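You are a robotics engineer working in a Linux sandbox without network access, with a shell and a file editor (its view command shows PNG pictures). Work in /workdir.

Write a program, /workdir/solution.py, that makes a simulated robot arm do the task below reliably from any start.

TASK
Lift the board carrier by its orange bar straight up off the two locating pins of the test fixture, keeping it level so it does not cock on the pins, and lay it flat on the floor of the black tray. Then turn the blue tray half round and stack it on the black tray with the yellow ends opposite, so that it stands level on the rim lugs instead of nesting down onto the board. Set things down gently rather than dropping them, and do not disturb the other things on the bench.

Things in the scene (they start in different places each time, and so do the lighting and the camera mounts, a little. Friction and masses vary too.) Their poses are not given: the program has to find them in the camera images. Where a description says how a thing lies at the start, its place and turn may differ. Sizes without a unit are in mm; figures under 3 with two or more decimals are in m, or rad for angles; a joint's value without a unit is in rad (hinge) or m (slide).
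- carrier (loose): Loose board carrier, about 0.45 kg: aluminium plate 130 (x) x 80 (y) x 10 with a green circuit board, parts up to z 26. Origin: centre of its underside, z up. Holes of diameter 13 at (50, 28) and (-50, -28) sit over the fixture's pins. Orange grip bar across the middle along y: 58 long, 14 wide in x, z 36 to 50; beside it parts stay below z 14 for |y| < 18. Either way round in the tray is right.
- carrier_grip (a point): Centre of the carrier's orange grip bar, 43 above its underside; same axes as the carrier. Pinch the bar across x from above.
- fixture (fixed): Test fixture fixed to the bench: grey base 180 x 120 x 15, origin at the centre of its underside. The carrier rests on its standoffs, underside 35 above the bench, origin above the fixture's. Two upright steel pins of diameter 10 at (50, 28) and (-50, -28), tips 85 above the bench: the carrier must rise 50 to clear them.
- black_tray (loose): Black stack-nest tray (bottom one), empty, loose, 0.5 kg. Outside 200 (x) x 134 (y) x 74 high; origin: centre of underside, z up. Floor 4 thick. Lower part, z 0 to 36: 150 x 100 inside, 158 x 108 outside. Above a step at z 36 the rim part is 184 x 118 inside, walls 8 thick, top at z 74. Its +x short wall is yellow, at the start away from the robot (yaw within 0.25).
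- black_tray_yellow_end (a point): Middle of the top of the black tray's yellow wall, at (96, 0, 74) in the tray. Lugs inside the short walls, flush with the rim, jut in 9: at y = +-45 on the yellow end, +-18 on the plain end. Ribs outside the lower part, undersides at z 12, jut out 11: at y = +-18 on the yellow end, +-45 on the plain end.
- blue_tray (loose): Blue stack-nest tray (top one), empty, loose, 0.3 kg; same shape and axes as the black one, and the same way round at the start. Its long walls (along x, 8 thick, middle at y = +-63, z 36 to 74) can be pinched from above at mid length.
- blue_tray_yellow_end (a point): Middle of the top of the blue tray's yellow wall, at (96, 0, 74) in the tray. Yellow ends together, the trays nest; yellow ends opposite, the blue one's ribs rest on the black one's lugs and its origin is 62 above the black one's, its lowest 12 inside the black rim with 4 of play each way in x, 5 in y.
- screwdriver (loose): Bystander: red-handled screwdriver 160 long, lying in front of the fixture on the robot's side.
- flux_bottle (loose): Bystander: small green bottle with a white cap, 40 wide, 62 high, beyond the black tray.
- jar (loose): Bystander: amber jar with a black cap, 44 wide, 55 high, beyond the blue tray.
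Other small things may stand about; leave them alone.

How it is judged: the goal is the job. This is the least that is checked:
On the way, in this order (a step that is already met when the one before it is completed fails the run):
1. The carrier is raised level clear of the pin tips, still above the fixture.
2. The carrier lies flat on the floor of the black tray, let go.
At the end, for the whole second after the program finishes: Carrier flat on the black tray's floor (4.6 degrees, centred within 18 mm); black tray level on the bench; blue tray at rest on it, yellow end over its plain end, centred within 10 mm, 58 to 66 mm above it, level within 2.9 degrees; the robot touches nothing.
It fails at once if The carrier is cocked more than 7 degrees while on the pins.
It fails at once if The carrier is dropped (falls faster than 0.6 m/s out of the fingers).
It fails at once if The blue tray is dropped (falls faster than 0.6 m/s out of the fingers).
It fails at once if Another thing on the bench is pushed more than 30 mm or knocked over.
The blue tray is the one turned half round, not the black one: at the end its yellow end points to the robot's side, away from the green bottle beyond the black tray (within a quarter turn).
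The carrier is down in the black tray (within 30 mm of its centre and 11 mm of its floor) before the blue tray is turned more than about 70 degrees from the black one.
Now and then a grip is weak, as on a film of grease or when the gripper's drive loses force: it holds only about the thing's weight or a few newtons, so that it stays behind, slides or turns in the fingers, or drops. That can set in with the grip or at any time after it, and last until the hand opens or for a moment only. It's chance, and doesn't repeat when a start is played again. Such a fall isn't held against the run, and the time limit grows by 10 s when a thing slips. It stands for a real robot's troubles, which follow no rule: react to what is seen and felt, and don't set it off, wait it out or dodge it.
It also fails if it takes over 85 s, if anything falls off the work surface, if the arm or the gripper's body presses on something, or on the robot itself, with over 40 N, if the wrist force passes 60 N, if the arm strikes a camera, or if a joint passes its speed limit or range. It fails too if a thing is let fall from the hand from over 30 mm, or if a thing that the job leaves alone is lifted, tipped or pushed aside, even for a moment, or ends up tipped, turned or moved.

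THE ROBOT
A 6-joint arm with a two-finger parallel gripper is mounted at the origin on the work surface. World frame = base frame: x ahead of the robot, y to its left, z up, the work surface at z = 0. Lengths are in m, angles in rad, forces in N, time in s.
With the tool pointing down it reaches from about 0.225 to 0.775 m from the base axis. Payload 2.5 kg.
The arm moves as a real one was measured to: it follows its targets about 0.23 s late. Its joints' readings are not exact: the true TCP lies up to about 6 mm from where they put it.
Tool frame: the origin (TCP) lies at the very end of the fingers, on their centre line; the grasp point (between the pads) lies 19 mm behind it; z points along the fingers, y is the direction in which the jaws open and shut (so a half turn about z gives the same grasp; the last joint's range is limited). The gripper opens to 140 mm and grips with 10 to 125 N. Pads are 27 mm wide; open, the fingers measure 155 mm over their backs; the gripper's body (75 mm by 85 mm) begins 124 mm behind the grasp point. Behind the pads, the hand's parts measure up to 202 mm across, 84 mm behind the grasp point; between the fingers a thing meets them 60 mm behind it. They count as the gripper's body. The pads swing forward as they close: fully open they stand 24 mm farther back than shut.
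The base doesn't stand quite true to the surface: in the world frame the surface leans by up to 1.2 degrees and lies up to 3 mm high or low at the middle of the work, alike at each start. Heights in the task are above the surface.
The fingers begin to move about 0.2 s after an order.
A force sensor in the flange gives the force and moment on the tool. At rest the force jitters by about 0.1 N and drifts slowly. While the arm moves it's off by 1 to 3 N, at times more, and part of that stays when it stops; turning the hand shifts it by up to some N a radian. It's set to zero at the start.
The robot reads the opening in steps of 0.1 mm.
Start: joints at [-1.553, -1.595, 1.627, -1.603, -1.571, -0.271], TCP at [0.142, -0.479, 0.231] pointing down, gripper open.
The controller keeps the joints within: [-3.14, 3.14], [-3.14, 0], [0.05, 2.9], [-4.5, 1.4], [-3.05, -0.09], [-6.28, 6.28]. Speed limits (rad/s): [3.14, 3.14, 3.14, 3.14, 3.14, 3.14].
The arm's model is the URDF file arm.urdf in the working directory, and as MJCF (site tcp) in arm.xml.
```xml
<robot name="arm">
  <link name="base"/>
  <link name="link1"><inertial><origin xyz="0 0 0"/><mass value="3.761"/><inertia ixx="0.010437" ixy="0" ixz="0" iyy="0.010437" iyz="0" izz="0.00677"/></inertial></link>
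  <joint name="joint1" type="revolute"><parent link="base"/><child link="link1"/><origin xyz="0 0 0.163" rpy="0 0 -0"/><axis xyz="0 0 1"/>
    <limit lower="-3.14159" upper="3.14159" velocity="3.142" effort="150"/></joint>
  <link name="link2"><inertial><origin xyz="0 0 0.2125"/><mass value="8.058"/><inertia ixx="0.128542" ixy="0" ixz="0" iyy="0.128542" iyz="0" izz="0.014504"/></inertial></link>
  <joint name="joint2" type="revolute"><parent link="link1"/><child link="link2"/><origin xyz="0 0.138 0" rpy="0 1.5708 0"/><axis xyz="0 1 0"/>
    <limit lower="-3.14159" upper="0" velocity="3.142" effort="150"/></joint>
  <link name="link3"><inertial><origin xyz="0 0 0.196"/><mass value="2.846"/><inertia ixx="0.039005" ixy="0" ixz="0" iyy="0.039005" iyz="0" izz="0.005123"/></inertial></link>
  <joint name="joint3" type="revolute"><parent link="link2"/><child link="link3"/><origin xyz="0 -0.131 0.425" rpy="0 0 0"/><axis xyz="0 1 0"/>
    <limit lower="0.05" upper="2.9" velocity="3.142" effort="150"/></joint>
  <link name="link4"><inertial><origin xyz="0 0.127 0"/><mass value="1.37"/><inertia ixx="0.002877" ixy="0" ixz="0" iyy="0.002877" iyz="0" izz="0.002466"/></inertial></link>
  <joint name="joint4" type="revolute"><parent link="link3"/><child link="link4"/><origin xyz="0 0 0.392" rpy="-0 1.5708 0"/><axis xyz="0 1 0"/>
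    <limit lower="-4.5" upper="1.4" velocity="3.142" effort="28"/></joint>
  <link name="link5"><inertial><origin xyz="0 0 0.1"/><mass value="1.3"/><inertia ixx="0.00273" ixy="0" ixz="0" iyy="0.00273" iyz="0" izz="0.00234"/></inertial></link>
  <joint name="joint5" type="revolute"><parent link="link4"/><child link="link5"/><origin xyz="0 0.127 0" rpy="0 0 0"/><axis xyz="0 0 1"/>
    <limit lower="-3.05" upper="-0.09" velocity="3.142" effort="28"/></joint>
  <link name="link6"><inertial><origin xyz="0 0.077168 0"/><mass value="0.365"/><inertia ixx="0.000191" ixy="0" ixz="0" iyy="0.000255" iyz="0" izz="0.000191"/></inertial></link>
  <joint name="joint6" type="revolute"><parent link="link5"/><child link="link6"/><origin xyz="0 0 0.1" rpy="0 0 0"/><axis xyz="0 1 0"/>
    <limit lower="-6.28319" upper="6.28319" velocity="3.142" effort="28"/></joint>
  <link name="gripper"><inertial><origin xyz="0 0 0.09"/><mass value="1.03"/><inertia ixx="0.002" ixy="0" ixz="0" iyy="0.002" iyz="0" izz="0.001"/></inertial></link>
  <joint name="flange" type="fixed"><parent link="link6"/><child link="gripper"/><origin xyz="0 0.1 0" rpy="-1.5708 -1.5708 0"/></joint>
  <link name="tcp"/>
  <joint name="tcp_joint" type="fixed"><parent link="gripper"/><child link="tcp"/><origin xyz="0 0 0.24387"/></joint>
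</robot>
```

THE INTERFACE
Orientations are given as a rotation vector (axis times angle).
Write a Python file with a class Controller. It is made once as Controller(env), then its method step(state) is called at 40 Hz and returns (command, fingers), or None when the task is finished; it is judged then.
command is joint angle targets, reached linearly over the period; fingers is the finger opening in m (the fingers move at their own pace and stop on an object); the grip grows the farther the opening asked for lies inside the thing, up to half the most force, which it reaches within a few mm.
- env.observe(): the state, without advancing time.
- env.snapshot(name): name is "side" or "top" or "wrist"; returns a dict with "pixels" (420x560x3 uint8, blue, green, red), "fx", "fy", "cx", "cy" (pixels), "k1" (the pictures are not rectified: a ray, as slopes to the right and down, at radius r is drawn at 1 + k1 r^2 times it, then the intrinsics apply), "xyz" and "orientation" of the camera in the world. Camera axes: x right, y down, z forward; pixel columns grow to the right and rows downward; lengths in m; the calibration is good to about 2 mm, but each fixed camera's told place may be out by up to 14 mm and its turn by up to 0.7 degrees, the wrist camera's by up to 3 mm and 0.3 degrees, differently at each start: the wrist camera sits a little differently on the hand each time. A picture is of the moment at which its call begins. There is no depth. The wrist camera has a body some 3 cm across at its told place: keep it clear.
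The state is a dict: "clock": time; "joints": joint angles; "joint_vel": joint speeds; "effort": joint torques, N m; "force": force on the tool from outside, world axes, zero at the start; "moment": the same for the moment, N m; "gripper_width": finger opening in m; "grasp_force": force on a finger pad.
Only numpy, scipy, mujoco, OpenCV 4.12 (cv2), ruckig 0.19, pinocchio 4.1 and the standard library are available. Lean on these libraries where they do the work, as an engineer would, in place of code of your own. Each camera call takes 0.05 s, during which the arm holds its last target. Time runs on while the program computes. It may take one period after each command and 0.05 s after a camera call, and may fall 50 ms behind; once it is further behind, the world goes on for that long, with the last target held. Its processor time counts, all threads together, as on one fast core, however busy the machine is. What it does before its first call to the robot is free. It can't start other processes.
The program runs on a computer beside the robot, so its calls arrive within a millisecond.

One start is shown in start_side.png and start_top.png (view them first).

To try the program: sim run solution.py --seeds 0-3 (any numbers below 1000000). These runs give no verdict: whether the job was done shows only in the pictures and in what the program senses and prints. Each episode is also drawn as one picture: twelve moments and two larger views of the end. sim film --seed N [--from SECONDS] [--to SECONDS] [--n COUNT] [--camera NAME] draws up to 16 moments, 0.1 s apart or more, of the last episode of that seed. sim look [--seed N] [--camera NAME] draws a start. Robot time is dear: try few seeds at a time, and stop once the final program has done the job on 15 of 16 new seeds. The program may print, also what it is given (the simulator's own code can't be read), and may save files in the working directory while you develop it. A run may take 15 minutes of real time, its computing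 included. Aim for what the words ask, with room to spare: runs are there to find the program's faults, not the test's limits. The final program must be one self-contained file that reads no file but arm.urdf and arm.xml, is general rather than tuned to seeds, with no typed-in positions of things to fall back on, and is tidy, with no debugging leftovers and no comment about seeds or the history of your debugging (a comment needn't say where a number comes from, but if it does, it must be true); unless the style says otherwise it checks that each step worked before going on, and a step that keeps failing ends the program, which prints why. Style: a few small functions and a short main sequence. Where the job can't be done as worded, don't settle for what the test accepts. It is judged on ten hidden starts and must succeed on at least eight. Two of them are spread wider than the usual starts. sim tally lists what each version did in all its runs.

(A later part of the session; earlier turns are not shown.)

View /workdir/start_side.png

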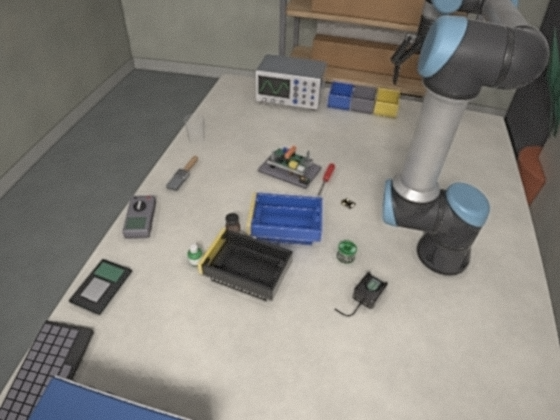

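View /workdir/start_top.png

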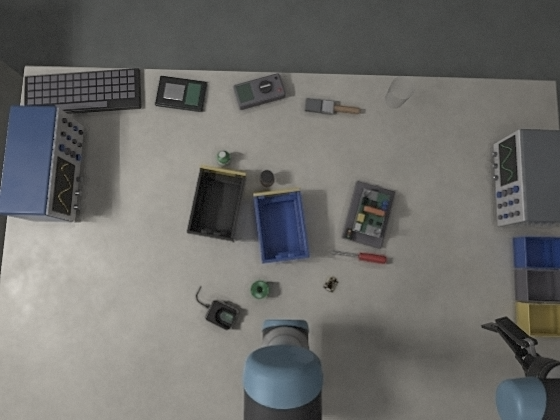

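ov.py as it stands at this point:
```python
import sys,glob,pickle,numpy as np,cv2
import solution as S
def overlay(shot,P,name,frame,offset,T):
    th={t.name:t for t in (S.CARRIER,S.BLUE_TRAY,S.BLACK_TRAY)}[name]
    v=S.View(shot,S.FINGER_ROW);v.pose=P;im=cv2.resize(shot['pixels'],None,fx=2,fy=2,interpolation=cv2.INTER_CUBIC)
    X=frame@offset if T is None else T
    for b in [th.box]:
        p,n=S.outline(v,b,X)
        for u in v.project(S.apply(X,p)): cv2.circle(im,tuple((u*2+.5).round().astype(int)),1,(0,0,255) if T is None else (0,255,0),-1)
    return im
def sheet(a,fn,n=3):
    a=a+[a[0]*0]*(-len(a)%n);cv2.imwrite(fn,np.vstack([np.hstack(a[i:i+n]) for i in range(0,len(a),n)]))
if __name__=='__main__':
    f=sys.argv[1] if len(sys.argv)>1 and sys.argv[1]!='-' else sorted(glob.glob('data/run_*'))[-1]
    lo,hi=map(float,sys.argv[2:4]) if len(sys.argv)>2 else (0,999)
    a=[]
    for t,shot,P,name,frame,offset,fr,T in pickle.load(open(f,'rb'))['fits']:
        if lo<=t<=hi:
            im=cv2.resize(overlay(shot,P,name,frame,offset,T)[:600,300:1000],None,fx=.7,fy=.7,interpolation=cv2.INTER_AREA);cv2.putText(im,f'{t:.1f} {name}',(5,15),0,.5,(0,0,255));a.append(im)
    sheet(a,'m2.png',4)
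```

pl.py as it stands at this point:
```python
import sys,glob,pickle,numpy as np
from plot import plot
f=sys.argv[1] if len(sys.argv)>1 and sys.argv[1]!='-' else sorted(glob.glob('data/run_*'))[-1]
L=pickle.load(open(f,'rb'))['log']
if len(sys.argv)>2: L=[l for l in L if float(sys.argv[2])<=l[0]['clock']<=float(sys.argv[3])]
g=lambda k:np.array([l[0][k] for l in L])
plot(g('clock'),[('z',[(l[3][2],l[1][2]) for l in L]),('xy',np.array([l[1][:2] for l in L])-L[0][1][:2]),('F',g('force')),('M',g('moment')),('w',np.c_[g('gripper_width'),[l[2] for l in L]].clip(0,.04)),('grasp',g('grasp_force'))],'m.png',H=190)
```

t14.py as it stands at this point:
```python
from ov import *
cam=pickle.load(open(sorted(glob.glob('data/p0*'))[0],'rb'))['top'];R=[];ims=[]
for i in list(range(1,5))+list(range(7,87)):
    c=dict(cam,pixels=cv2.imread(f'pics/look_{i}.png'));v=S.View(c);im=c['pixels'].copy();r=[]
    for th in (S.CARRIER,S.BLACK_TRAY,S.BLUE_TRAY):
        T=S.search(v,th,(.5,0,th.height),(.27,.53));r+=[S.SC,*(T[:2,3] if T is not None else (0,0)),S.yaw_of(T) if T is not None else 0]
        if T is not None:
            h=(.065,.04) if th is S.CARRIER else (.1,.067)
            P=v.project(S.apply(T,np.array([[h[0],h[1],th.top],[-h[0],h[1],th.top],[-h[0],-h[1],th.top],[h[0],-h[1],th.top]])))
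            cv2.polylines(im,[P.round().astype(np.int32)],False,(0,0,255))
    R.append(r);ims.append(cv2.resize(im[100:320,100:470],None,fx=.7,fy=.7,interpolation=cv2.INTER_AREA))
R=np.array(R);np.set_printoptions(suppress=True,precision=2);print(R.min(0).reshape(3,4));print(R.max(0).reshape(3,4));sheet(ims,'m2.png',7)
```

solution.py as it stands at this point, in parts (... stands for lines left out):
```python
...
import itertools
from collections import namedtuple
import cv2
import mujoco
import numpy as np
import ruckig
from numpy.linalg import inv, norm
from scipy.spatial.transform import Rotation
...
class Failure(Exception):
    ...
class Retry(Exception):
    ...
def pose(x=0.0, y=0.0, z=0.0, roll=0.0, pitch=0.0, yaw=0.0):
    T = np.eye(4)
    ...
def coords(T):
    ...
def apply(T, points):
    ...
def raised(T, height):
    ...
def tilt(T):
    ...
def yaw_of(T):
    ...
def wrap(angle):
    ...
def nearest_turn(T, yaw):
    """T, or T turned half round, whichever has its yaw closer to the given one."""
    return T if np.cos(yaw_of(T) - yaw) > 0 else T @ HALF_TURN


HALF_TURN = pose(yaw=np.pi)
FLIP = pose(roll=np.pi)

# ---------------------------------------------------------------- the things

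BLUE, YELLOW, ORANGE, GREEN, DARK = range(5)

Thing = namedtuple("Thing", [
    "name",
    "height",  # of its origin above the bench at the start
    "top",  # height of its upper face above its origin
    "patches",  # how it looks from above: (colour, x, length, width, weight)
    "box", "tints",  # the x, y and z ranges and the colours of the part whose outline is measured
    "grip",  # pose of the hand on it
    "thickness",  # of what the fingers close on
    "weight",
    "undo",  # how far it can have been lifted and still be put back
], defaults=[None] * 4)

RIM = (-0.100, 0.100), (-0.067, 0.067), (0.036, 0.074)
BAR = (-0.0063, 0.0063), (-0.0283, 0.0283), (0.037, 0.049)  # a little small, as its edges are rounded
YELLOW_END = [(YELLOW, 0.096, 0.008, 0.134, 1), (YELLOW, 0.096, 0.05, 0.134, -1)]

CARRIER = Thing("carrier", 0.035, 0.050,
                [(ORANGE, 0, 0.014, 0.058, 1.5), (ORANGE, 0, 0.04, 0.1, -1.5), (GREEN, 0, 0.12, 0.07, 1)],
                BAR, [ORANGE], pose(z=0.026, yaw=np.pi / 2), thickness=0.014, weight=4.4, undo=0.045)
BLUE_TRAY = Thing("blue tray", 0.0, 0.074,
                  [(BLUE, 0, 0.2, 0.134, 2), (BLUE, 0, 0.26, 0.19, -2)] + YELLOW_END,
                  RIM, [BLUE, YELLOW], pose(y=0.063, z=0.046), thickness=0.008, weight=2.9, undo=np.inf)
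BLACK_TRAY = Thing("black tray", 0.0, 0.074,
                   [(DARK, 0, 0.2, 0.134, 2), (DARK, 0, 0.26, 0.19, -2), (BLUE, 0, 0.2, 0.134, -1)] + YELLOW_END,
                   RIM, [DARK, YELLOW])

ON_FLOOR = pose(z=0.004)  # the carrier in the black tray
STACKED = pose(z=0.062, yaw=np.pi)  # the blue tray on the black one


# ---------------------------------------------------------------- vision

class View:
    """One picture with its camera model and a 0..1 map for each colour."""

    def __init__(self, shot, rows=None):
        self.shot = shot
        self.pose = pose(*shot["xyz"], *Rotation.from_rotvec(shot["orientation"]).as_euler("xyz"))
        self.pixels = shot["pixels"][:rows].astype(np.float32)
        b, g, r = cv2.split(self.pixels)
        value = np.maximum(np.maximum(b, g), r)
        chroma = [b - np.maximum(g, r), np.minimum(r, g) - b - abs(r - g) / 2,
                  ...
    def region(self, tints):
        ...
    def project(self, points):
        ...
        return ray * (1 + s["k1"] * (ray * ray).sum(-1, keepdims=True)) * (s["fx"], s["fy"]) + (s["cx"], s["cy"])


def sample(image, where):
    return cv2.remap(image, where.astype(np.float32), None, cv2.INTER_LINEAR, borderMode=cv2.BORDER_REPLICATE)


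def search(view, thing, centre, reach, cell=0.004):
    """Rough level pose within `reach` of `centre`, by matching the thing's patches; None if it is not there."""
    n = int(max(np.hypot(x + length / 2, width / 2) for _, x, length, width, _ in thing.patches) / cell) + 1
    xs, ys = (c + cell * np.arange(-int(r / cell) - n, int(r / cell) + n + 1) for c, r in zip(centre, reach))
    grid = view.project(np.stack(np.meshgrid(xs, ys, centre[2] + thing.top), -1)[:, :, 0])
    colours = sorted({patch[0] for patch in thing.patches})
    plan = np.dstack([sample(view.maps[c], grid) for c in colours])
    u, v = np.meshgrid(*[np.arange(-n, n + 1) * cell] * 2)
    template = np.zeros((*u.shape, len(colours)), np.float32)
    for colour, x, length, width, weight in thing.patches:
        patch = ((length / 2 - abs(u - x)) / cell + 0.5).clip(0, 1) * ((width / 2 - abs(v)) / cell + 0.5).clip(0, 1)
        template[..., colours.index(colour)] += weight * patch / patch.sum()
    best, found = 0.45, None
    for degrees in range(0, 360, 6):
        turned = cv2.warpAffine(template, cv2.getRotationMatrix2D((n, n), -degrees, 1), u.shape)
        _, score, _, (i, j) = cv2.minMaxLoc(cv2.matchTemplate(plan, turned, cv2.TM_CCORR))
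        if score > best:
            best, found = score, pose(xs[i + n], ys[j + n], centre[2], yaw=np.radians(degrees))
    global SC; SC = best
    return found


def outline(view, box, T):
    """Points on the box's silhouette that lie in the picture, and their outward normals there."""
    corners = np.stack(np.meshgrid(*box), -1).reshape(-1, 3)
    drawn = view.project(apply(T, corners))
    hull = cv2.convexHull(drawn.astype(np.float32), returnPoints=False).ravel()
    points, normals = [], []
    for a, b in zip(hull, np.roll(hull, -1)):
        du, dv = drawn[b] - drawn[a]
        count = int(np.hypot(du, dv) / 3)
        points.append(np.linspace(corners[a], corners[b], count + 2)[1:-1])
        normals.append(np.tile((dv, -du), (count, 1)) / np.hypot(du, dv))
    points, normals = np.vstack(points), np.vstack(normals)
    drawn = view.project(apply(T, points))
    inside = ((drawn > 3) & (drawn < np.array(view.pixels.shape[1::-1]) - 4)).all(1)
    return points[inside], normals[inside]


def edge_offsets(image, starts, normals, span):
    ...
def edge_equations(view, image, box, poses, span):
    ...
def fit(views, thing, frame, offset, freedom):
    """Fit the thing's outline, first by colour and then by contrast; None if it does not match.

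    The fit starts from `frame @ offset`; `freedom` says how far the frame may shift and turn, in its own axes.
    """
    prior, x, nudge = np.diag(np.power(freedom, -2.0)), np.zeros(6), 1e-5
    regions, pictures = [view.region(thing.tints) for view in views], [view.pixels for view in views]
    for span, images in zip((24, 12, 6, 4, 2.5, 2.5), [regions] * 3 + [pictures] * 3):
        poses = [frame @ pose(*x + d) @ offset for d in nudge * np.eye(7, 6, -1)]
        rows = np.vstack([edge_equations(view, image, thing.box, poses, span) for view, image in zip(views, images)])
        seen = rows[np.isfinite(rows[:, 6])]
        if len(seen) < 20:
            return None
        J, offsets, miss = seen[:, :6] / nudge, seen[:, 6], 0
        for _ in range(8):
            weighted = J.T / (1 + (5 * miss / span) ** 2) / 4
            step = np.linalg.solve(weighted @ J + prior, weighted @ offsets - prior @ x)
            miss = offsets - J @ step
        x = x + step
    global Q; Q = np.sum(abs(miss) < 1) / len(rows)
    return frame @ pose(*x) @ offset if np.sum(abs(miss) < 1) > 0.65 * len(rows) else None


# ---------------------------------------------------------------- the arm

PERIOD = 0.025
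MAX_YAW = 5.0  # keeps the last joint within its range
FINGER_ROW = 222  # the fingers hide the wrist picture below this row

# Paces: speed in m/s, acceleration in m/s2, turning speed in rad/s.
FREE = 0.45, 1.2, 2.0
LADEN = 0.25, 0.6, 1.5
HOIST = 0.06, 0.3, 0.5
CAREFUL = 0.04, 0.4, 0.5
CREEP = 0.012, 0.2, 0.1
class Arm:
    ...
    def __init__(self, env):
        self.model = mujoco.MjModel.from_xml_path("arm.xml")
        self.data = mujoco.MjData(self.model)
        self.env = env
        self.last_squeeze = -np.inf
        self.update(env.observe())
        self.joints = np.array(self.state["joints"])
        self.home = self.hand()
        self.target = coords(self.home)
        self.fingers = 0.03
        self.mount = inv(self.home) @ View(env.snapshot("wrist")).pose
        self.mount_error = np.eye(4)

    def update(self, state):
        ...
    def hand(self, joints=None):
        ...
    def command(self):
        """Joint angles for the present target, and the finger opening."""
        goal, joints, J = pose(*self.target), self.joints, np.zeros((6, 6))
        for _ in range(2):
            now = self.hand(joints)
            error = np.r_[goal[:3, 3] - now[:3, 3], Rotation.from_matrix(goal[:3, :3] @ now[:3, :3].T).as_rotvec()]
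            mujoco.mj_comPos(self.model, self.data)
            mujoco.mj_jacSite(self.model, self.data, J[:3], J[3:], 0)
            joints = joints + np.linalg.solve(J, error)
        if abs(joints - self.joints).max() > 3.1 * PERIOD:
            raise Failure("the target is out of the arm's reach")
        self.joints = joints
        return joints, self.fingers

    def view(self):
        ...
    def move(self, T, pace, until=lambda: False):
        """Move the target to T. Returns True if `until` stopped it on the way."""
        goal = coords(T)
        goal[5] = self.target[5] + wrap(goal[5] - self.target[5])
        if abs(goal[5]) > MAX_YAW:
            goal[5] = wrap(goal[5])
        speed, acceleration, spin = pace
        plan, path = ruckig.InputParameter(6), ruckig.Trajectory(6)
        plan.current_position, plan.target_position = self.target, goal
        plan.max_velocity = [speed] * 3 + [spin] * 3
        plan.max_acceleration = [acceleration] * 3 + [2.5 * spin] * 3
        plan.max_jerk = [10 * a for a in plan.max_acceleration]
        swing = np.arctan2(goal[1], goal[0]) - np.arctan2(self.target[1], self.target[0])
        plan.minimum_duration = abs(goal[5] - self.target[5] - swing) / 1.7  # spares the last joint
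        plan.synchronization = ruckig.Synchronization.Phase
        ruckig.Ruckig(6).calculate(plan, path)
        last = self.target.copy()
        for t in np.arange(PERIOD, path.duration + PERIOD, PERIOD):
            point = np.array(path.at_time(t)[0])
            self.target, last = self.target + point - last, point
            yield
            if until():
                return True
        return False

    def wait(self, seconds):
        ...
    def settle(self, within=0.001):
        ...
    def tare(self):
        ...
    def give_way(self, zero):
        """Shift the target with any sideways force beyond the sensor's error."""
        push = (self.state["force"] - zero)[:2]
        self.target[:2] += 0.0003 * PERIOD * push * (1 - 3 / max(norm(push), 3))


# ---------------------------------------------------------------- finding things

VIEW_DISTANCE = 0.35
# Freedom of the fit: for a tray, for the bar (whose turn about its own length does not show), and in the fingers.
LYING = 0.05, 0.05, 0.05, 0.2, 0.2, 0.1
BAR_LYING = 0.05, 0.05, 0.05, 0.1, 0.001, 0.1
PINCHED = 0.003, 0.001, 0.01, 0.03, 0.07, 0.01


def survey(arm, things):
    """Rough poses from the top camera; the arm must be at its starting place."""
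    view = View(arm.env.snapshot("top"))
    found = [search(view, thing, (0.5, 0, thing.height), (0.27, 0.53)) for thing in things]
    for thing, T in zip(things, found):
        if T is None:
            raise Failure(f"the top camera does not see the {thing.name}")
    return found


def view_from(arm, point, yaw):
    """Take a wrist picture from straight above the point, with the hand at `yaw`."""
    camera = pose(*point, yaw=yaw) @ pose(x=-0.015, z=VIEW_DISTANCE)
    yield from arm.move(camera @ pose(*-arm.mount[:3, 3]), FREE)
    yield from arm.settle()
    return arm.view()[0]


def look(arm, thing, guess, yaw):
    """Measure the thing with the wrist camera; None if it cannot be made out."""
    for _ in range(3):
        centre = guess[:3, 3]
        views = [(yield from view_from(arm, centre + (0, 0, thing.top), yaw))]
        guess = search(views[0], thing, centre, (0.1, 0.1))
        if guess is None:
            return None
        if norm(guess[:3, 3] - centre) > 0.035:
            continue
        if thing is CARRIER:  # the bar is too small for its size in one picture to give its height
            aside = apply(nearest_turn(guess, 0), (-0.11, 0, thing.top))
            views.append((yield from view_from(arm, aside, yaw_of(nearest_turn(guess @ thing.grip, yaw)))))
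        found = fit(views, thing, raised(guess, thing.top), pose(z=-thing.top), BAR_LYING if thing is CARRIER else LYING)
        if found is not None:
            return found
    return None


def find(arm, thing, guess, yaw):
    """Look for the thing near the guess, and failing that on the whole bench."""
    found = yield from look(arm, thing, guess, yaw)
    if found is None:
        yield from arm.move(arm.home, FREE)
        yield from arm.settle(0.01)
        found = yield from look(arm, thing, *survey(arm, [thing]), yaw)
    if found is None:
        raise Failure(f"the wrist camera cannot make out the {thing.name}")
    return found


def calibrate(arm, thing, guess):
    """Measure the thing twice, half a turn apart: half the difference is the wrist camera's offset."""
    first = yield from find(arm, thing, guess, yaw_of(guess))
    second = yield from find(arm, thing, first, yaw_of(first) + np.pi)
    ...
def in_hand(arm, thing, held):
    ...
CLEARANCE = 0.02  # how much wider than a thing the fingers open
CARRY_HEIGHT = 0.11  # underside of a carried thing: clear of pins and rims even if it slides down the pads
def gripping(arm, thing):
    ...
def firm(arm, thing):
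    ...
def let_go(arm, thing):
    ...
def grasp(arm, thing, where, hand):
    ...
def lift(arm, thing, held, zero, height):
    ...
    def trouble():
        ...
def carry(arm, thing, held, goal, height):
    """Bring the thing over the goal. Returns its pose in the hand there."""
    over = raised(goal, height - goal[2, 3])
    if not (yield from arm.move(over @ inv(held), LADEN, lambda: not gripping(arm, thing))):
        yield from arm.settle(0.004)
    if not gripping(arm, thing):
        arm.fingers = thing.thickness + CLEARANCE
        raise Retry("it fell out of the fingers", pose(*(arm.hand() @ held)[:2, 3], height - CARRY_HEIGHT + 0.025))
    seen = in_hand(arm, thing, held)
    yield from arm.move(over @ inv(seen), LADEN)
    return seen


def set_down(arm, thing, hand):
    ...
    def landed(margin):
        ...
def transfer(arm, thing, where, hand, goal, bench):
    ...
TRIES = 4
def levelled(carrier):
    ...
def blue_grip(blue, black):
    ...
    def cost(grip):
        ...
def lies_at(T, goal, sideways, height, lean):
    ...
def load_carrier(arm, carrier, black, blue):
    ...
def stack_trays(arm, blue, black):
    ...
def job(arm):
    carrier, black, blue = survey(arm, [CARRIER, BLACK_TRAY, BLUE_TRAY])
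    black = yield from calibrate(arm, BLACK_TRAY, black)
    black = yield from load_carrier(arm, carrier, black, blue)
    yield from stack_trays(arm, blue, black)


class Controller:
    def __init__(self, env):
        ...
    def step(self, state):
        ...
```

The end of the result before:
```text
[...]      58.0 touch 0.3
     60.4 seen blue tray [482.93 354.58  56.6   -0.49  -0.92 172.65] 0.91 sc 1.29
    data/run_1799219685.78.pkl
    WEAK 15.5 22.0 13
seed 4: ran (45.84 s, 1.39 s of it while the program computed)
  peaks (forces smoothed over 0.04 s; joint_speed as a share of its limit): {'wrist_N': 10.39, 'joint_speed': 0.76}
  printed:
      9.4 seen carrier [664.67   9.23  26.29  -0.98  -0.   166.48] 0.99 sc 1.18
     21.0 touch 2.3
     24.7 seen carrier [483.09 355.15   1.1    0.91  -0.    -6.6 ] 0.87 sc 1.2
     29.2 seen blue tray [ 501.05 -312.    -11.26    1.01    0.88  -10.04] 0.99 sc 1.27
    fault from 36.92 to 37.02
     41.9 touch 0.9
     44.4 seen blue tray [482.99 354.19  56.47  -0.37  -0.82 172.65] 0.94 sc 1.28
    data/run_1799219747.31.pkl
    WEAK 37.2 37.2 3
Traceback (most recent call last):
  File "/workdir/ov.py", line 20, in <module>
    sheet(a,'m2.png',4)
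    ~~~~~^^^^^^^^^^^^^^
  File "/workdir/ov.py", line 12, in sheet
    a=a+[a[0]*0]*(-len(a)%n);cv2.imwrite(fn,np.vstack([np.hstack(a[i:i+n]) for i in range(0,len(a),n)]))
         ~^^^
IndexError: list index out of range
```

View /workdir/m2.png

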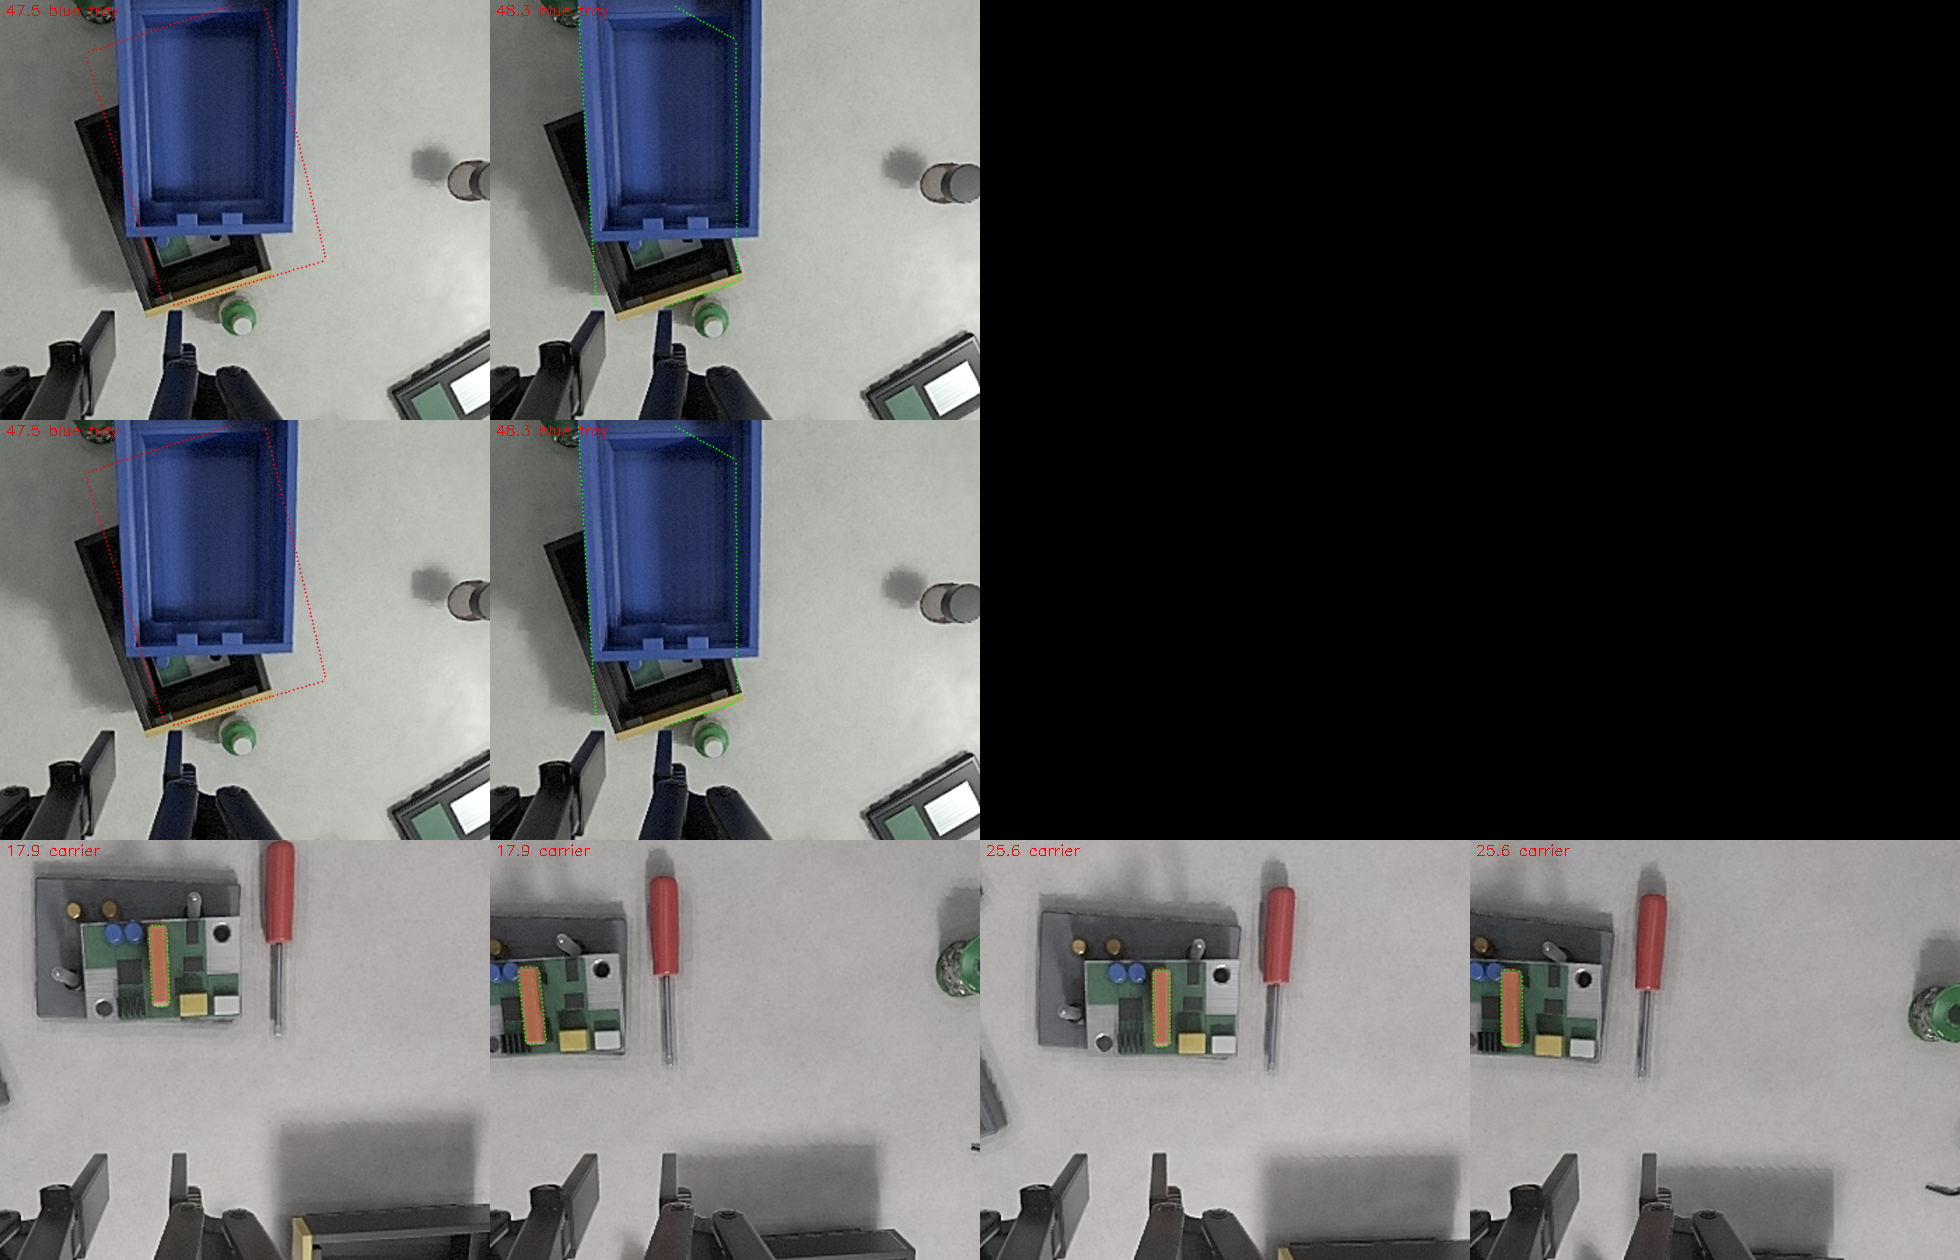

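```bash
cd /workdir; python3 -c "
import pickle,cv2,numpy as np
S=pickle.load(open('data/run_1799219660.43.pkl','rb'))['search']
cv2.imwrite('m3.png',np.hstack([s[0]['pixels'] for s in S[-2:]]))
for s,t,f,h in pickle.load(open('data/run_1799219685.78.pkl','rb'))['log']:
    if 21.3<s['clock']<22.1: print(round(s['clock'],3),round(s['gripper_width']*1e3,1),round(s['grasp_force'],1),end=' | ')"
```

View /workdir/m3.png

```text
21.308 34.0 0.0 | 21.333 34.0 0.0 | 21.358 34.0 0.0 | 21.383 34.0 0.0 | 21.408 34.0 0.0 | 21.433 34.0 0.0 | 21.458 29.9 0.0 | 21.483 24.0 0.0 | 21.508 18.8 0.0 | 21.533 16.5 0.0 | 21.558 15.0 0.4 | 21.583 13.8 7.4 | 21.608 13.1 23.8 | 21.633 12.3 40.5 | 21.658 11.6 56.9 | 21.683 11.3 61.6 | 21.708 11.3 61.7 | 21.733 11.3 61.7 | 21.758 11.3 61.8 | 21.783 11.3 61.7 | 21.808 11.3 61.7 | 21.833 11.3 61.7 | 21.858 12.2 43.4 | 21.883 12.4 35.9 | 21.908 12.6 33.4 | 21.933 12.7 32.4 | 21.958 12.7 32.0 | 21.983 12.7 31.8 | 22.008 12.7 31.8 | 22.033 12.7 31.8 | 22.058 12.7 31.7 | 22.083 12.7 31.7 |
```

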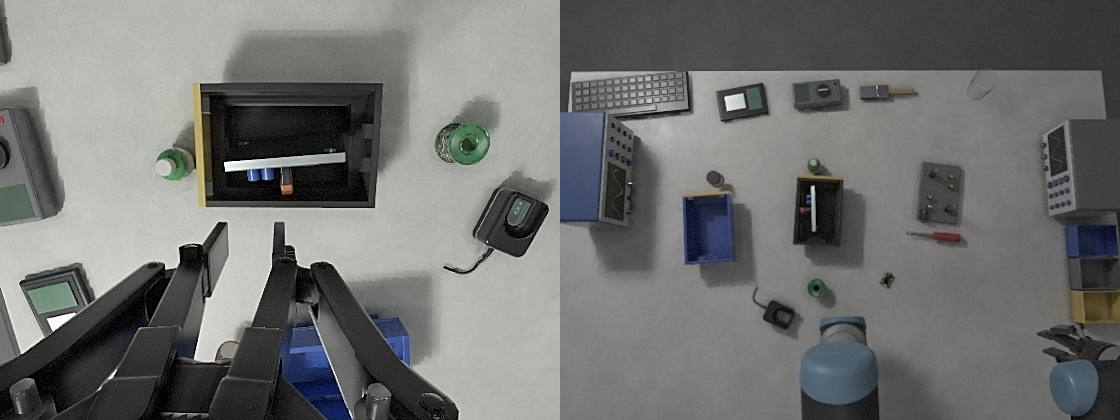

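```bash
cd /workdir; python3 - <<'E'
s=open('solution.py').read()
def rep(a,b):
    global s
    assert s.count(a)==1,a
    s=s.replace(a,b)
a=s.index('def search('); b=s.index('def outline(')
s=s[:a]+'''def template(thing):
    """The colours that the thing's patches use, and their weights on a square plan with one layer per colour."""
    n = int(max(np.hypot(x + length / 2, width / 2) for _, x, length, width, _ in thing.patches) / CELL) + 1
    u, v = np.meshgrid(*[np.arange(-n, n + 1) * CELL] * 2)
    colours = sorted({patch[0] for patch in thing.patches})
    weights = np.zeros((*u.shape, len(colours)), np.float32)
    for colour, x, length, width, weight in thing.patches:
        patch = ((length / 2 - abs(u - x)) / CELL + 0.5).clip(0, 1) * ((width / 2 - abs(v)) / CELL + 0.5).clip(0, 1)
        weights[..., colours.index(colour)] += weight * patch / patch.sum()
    return colours, weights


def search(view, thing, centre, reach, heights):
    """Rough level pose within `reach` (x, y) of `centre`, at one of the heights; None if the thing is not there."""
    colours, weights = template(thing)
    n = len(weights) // 2
    xs, ys = (c + CELL * np.arange(-int(r / CELL) - n, int(r / CELL) + n + 1) for c, r in zip(centre, reach))
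    best, found = 0.45, None
    for z in heights:
        grid = view.project(np.stack(np.meshgrid(xs, ys, z + thing.top), -1)[:, :, 0])
        plan = np.dstack([sample(view.maps[c], grid) for c in colours])
        for degrees in range(0, 360, 6):
            turned = cv2.warpAffine(weights, cv2.getRotationMatrix2D((n, n), -degrees, 1), weights.shape[:2])
            _, score, _, (i, j) = cv2.minMaxLoc(cv2.matchTemplate(plan, turned, cv2.TM_CCORR))
            if score > best:
                best, found = score, pose(xs[i + n], ys[j + n], z, yaw=np.radians(degrees))
    return found


'''+s[b:]
rep('''# ---------------------------------------------------------------- vision

''','''# ---------------------------------------------------------------- vision

CELL = 0.004  # grid of the rough search


''')
rep("    global Q; Q = np.sum(abs(miss) < 1) / len(rows)\n","")
rep("> 0.65 * len(rows)","> thing.match * len(rows)")
rep('''    "grip",''','''    "match",  # share of that outline that must lie on edges in the picture
    "grip",''')
rep("BAR, [ORANGE], pose","BAR, [ORANGE], 0.65, pose")
rep("RIM, [BLUE, YELLOW], pose","RIM, [BLUE, YELLOW], 0.8, pose")
rep("RIM, [DARK, YELLOW])","RIM, [DARK, YELLOW], 0.8)")
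rep("(0.5, 0, thing.height), (0.27, 0.53))","(0.5, 0), (0.27, 0.53), [thing.height])")
a=s.index('def view_from('); b=s.index('def find(')
s=s[:a]+'''def view_from(arm, point, yaw):
    """Take a wrist picture from above the point, or as near to that as the arm reaches, with the hand at `yaw`."""
    hand = pose(*point, yaw=yaw) @ pose(x=-0.015, z=VIEW_DISTANCE) @ pose(*-arm.mount[:3, 3])
    radius = norm(hand[:2, 3])
    hand[:2, 3] *= np.clip(radius, *REACH) / radius
    yield from arm.move(hand, FREE)
    yield from arm.settle()
    return arm.view()[0]


def look(arm, thing, guess, yaw, heights=()):
    """Measure the thing with the wrist camera; None if it cannot be made out.

    It is sought at the height of the guess first, and after that at any height it may have fallen to.
    """
    heights = [guess[2, 3]]
    for _ in range(4):
        centre = guess[:3, 3]
        views = [(yield from view_from(arm, centre + (0, 0, thing.top), yaw))]
        rough = search(views[0], thing, centre[:2], (0.1, 0.1), heights)
        heights = thing.heights
        if rough is None:
            continue
        guess = rough
        if norm(guess[:3, 3] - centre) > 0.035:
            continue
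        freedom = LYING
        if thing is CARRIER:  # the bar is too small for its size in one picture to give its height
            freedom = BAR_LYING
            aside = min(apply(guess, [(-0.11, 0, thing.top), (0.11, 0, thing.top)]), key=lambda p: abs(norm(p[:2]) - 0.5))
            views.append((yield from view_from(arm, aside, yaw_of(nearest_turn(guess @ thing.grip, yaw)))))
        found = fit(views, thing, raised(guess, thing.top), pose(z=-thing.top), freedom)
        if found is not None and tilt(found) < MAX_TILT:
            return found
    return None


'''+s[b:]
rep("guess, yaw, heights=()):","guess, yaw):")
rep("heights = thing.heights","heights = 0.0, 0.025, 0.05, 0.075")
rep("VIEW_DISTANCE = 0.35\n","VIEW_DISTANCE = 0.35\nREACH = 0.25, 0.77\nMAX_TILT = 0.6  # a thing that leans more cannot be gripped from above\n")
rep('''        swing = np.arctan2(goal[1], goal[0]) - np.arctan2(self.target[1], self.target[0])
        plan.minimum_duration = abs(goal[5] - self.target[5] - swing) / 1.7  # spares the last joint
''','')
rep('''        last = self.target.copy()
        for t in np.arange(PERIOD, path.duration + PERIOD, PERIOD):
            point = np.array(path.at_time(t)[0])
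            self.target, last = self.target + point - last, point
            yield
            if until():
                return True
''','''        last, t, tempo = self.target.copy(), 0.0, 1.0
        while t < path.duration:
            t += tempo * PERIOD
            point = np.array(path.at_time(t)[0])
            self.target, last = self.target + point - last, point
            yield
            if until():
                return True
            tempo = np.clip(tempo * JOINT_SPEED / (self.joint_speed + 1e-9), 0.3, 1)
''')
rep('''        if abs(joints - self.joints).max() > 3.1 * PERIOD:
''','''        self.joint_speed = abs(joints - self.joints).max() / PERIOD
        if self.joint_speed > 3.1:
''')
rep('''        self.joints = np.array(self.state["joints"])
''','''        self.joints, self.joint_speed = np.array(self.state["joints"]), 0.0
''')
rep("MAX_YAW = 5.0","JOINT_SPEED = 2.3  # a move is slowed where a joint would turn faster\nMAX_YAW = 5.0")
rep('''    yield from stack_trays(arm, blue, black)
''','''    yield from stack_trays(arm, blue, black)
    print("Done: the carrier lies in the black tray and the blue tray stands on it")
''')
open('solution.py','w').write(s)
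t=open('tail.py').read().replace("Q=0\n","Q=SC=0\n")
open('tail.py','w').write(t)
E
cat > mkdev.sh <<'E'
sed -e 's/^    return frame @ pose(\*x) @ offset if/    global Q; Q = np.sum(abs(miss) < 1) \/ len(rows)\n&/' -e 's/^                best, found = score.*/&\n    global SC; SC = best/' solution.py > soldev.py
E
cat > dev.sh <<'E'
#!/bin/bash
cd /workdir; bash mkdev.sh; cat soldev.py tail.py $2 > dev.py; sim run dev.py --seeds $1
E
bash mkdev.sh; sed -i 's/import solution as S/import soldev as S/' ov.py
cat > t15.py <<'E'
from ov import *
np.set_printoptions(suppress=True,precision=1,linewidth=200);K=np.array([1e3]*3+[57.3]*3);a=[]
for f in ['data/run_1799219583.81.pkl','data/run_1799219036.50.pkl']:
  for shot,P,name,centre,reach,T in pickle.load(open(f,'rb'))['search'][3:]:
    if name!='blue tray': continue
    v=S.View(shot,222);v.pose=P;th=S.BLUE_TRAY
    G=S.search(v,th,centre[:2],(.1,.1),(0,.025,.05,.075));R=S.fit([v],th,S.raised(G,.074),S.pose(z=-.074),S.LYING)
    print(np.array(centre)*1e3,S.coords(G)*K,round(S.SC,2),None if R is None else S.coords(R)*K,round(S.Q,2))
    a.append(cv2.resize(overlay(shot,P,name,G,np.eye(4),R)[:600,300:1000],None,fx=.6,fy=.6,interpolation=cv2.INTER_AREA))
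sheet(a,'m2.png',4)
E
OMP_NUM_THREADS=1 python3 t15.py
```

View /workdir/m2.png

```text
[444. 376.   0.] [444. 380.   0.   0.   0.   6.] 1.29 [443.3 379.4  -3.4  -0.3   0.4   4.1] 0.98
[469.7  84.9  19. ] [453.7 108.9  75.    0.    0.  144. ] 0.95 [452.9 112.6  68.9   0.   -1.6 146.3] 1.0
[481.7  80.9  19. ] [453.7 112.9  75.    0.    0.  144. ] 0.87 [452.9 112.3  68.8   0.3  -1.4 146.2] 1.0
[481.7  76.9  19. ] [453.7 112.9  75.    0.    0.  144. ] 0.86 [453.  112.7  68.7  -0.1  -1.5 146.3] 1.0
[464.2  85.   74.6] [468.2 105.   75.    0.    0.   -6. ] 0.76 None 0.61
[468.2 105.   74.6] [468.2 105.   75.    0.    0.   -6. ] 0.76 None 0.76
[450.9  60.6 120.1] [430.9 116.6  75.    0.    0.  162. ] 0.92 [426.8 117.9  68.2   1.3  -0.5 158.5] 0.99
[458.9 100.6 120.1] [426.9 116.6  75.    0.    0.  156. ] 1.02 [427.2 119.5  68.   -0.4  -0.9 158.6] 0.99
[489.   65.7  56. ] [489.   61.7  50.    0.    0.  174. ] 1.29 [488.6  65.7  55.9  -1.4  -1.2 176.6] 1.0
[500.  76.   0.] [496.  84.   0.   0.   0.   0.] 1.27 [494.   84.5  -3.5   0.    0.9   1.4] 0.92
[494.   84.5  -3.5] [494.   84.5   0.    0.    0.    0. ] 1.34 [494.   83.6  -3.3   0.3   0.9   1.4] 0.94
[ 463.  -168.2   16.8] [ 439.  -108.2   25.     0.     0.   -78. ] 0.62 [446.6 -98.4  20.9   5.5  -9.3 -80.7] 0.85
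[ 439.  -108.2   16.8] [ 443.  -100.2    0.     0.     0.   102. ] 0.95 [ 438.6 -113.2    8.2    4.6   15.    99.3] 0.87
[ 516.1 -282.1   53.7] [ 516.1 -282.1   50.     0.     0.   168. ] 1.24 [ 514.2 -284.    54.5    0.    -1.1  166.7] 1.0
```

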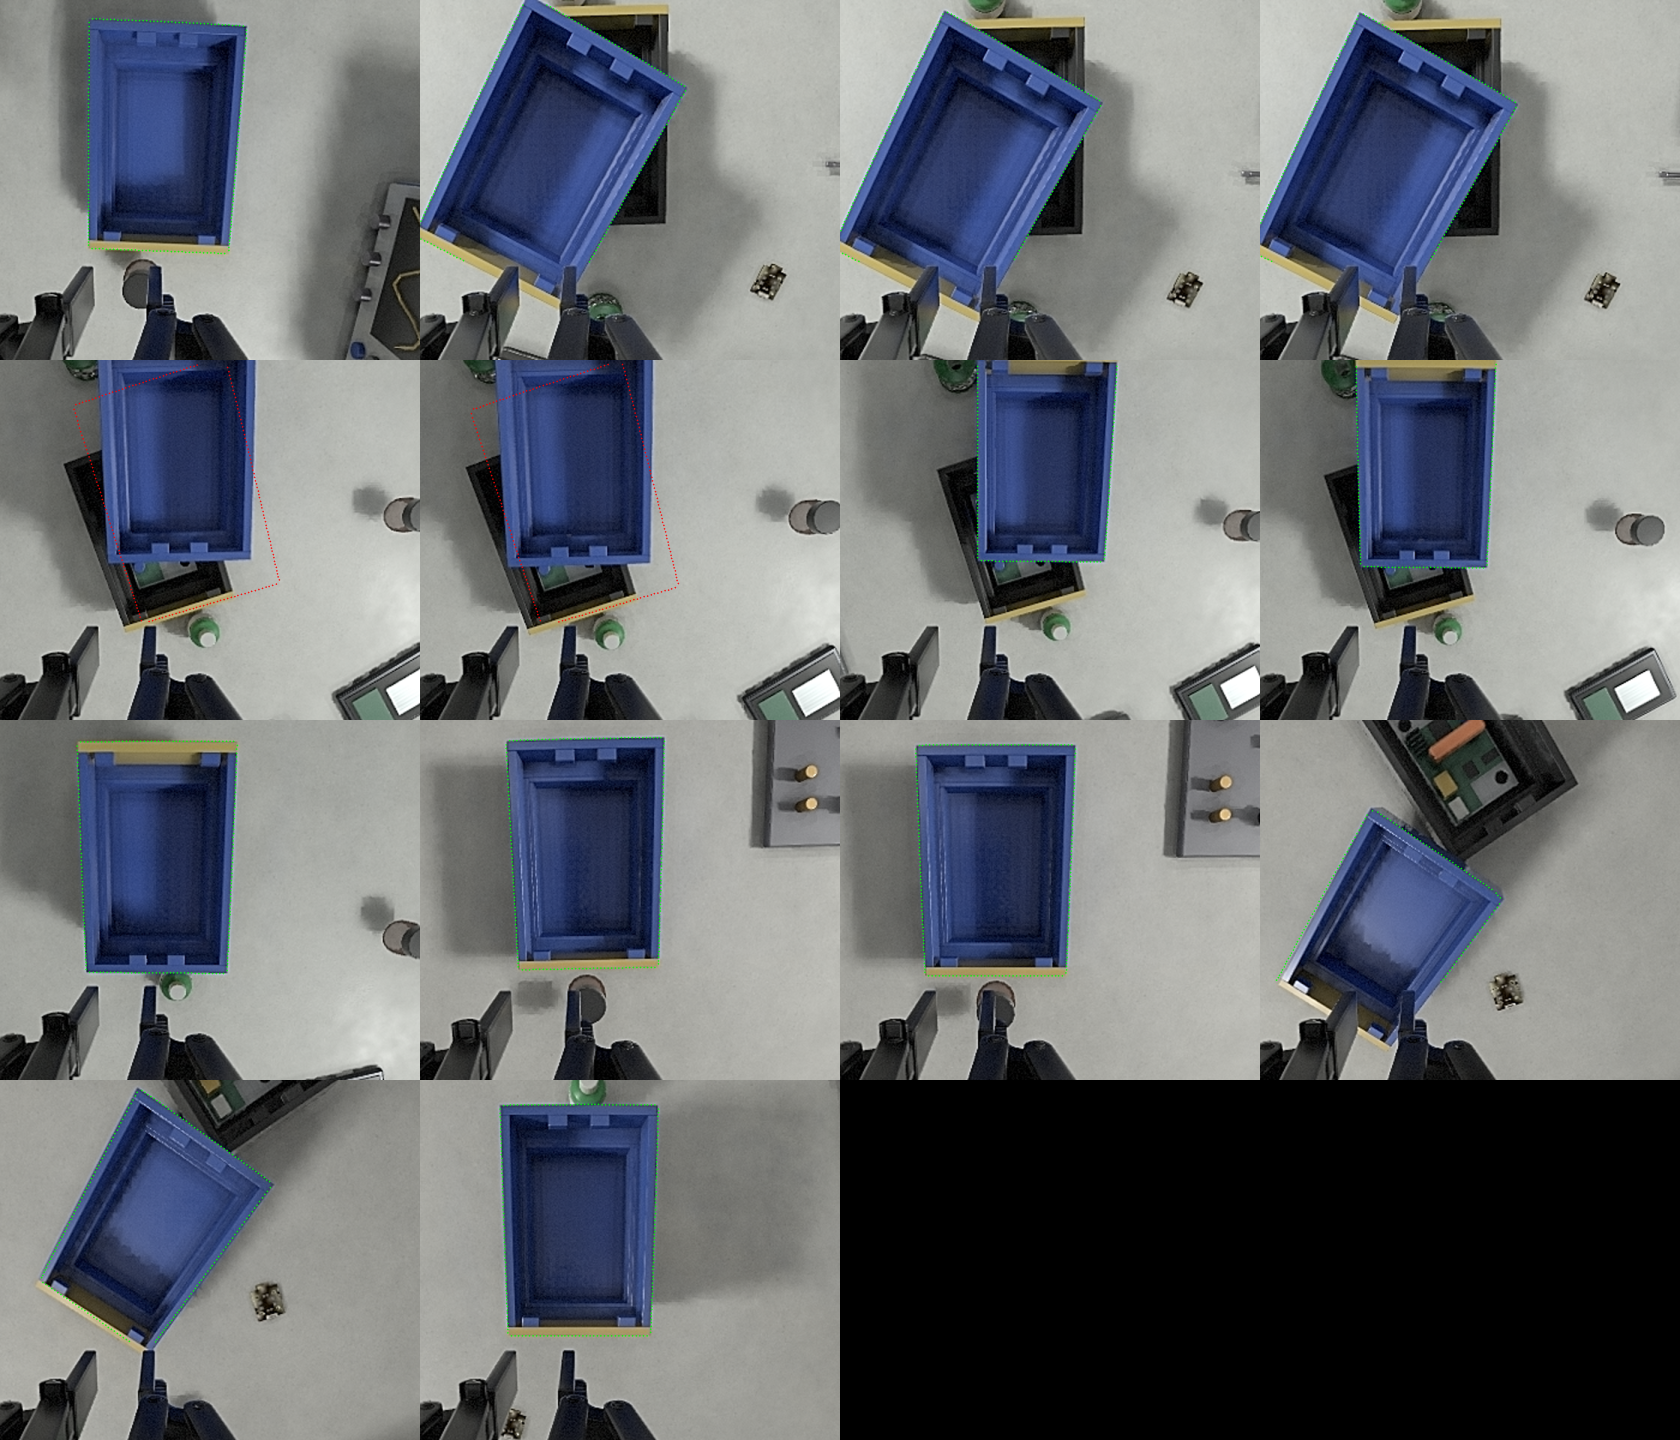

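```bash
cd /workdir; python3 - <<'E'
s=open('solution.py').read()
def rep(a,b):
    global s
    assert s.count(a)==1,a
    s=s.replace(a,b)
rep("zip((24, 12, 6, 4, 2.5, 2.5), [regions] * 3 + [pictures] * 3)","zip((24, 18, 12, 9, 6, 4, 2.5, 2.5), [regions] * 5 + [pictures] * 3)")
rep("YELLOW_END = [(YELLOW, 0.096, 0.008, 0.134, 1), (YELLOW, 0.096, 0.05, 0.134, -1)]\n","")
rep("(BLUE, 0, 0.26, 0.19, -2)] + YELLOW_END,","(BLUE, 0, 0.26, 0.19, -2),\n                   (YELLOW, 0.096, 0.008, 0.134, 0.3), (YELLOW, 0.096, 0.05, 0.134, -0.3)],")
rep("(BLUE, 0, 0.2, 0.134, -1)] + YELLOW_END,","(BLUE, 0, 0.2, 0.134, -1),\n                    (YELLOW, 0.096, 0.008, 0.134, 1), (YELLOW, 0.096, 0.05, 0.134, -1)],")
rep("height - CARRY_HEIGHT + 0.025))","height - CARRY_HEIGHT + 0.05))")
open('solution.py','w').write(s)
E
bash mkdev.sh; OMP_NUM_THREADS=1 python3 t15.py; sed -i 's/(.5,0,th.height),(.27,.53))/(.5,0),(.27,.53),[th.height])/' t14.py; echo "print('radius',[(round(np.hypot(R[:,k+1],R[:,k+2]).min(),2),round(np.hypot(R[:,k+1],R[:,k+2]).max(),2)) for k in (0,4,8)])" >> t14.py; OMP_NUM_THREADS=1 python3 t14.py
cat > t16.py <<'E'
from ov import *
TH={t.name:t for t in (S.CARRIER,S.BLUE_TRAY,S.BLACK_TRAY)};K=np.array([1e3]*3+[57.3]*3);np.set_printoptions(suppress=True,precision=2)
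O={}
for f in sorted(glob.glob('data/run_*')):
  for t,shot,P,n,frame,offset,f0,T in pickle.load(open(f,'rb'))['fits']:
    if n=='carrier' or T is None or S.tilt(T)>.1: continue
    v=S.View(shot,222);v.pose=P;held=f0[1]<.005
    if not held and abs(offset[2,3])<.01: frame,offset=S.raised(frame,.074),S.pose(z=-.074)
    R=S.fit([v],TH[n],frame,offset,S.PINCHED if held else S.LYING)
    e=np.full(6,np.nan) if R is None else S.coords(S.inv(frame)@R@S.inv(offset) if held else S.inv(T@S.pose(z=.074))@R@S.pose(z=.074))*K
    O.setdefault((n,held),[]).append(np.r_[e,S.Q])
for k,o in O.items(): o=np.array(o);print(k,len(o),'none',np.isnan(o[:,0]).sum(),np.nanmin(o,0),np.nanmax(o,0))
E
OMP_NUM_THREADS=1 python3 t16.py
```

```text
[444. 376.   0.] [444. 380.   0.   0.   0.   6.] 0.95 [443.3 379.4  -3.4  -0.3   0.4   4.1] 0.98
[469.7  84.9  19. ] [457.7 108.9  75.    0.    0.  150. ] 0.78 [452.9 112.6  68.9  -0.   -1.6 146.3] 1.0
[481.7  80.9  19. ] [453.7 108.9  75.    0.    0.  144. ] 0.75 [452.9 112.3  68.8   0.3  -1.4 146.2] 1.0
[481.7  76.9  19. ] [453.7 108.9  75.    0.    0.  144. ] 0.74 [453.  112.7  68.7  -0.1  -1.5 146.3] 1.0
[464.2  85.   74.6] [428.2 117.   75.    0.    0.  156. ] 0.7 [426.4 117.1  68.5   2.2  -0.4 158.5] 1.0
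[468.2 105.   74.6] [428.2 117.   75.    0.    0.  156. ] 0.7 [426.9 117.5  67.7   1.7  -0.3 158.5] 1.0
[450.9  60.6 120.1] [430.9 116.6  75.    0.    0.  162. ] 0.8 [426.8 117.8  68.2   1.3  -0.5 158.5] 0.99
[458.9 100.6 120.1] [430.9 116.6  75.    0.    0.  156. ] 0.85 [427.2 119.5  67.9  -0.4  -0.9 158.6] 0.99
[489.   65.7  56. ] [489.   65.7  50.    0.    0.  174. ] 0.94 [488.6  65.7  55.9  -1.4  -1.2 176.6] 1.0
[500.  76.   0.] [492.  84.   0.   0.   0.   0.] 0.96 [494.   84.5  -3.5   0.    0.9   1.4] 0.92
[494.   84.5  -3.5] [494.   84.5   0.    0.    0.    0. ] 0.98 [494.   83.6  -3.3   0.3   1.    1.5] 0.94
[ 463.  -168.2   16.8] [ 439.  -100.2   25.     0.     0.   102. ] 0.6 [ 439.3 -108.3   17.     2.3   12.3   99.6] 0.9
[ 439.  -108.2   16.8] [ 443.  -104.2    0.     0.     0.   102. ] 0.81 [ 445.2 -108.8   12.6   -2.4   13.4   99.5] 0.9
[ 516.1 -282.1   53.7] [ 516.1 -282.1   50.     0.     0.   168. ] 0.94 [ 514.2 -284.    54.5    0.    -1.1  166.7] 1.0
[[ 0.69  0.36 -0.4  -3.04]
 [ 0.72  0.37 -0.39 -0.42]
 [ 0.64  0.34 -0.38 -0.63]]
[[1.09 0.67 0.42 3.04]
 [1.11 0.6  0.42 0.52]
 [0.88 0.63 0.4  3.04]]
radius [(np.float64(0.41), np.float64(0.73)), (np.float64(0.41), np.float64(0.65)), (np.float64(0.42), np.float64(0.65))]
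('black tray', False) 56 none 0 [ -0.01  -0.04 -18.44  -0.01  -0.02  -0.     0.95] [6.99 3.48 0.08 0.47 1.45 0.24 1.  ]
('blue tray', False) 35 none 0 [-0.03 -0.02 -0.02 -0.09 -0.06 -0.    0.91] [0.04 0.02 0.04 0.06 0.06 0.02 1.  ]
('blue tray', True) 136 none 0 [-1.05 -1.28 -2.89 -0.41 -1.3  -0.33  0.84] [1.78 0.26 1.87 0.76 1.18 0.25 1.  ]
```

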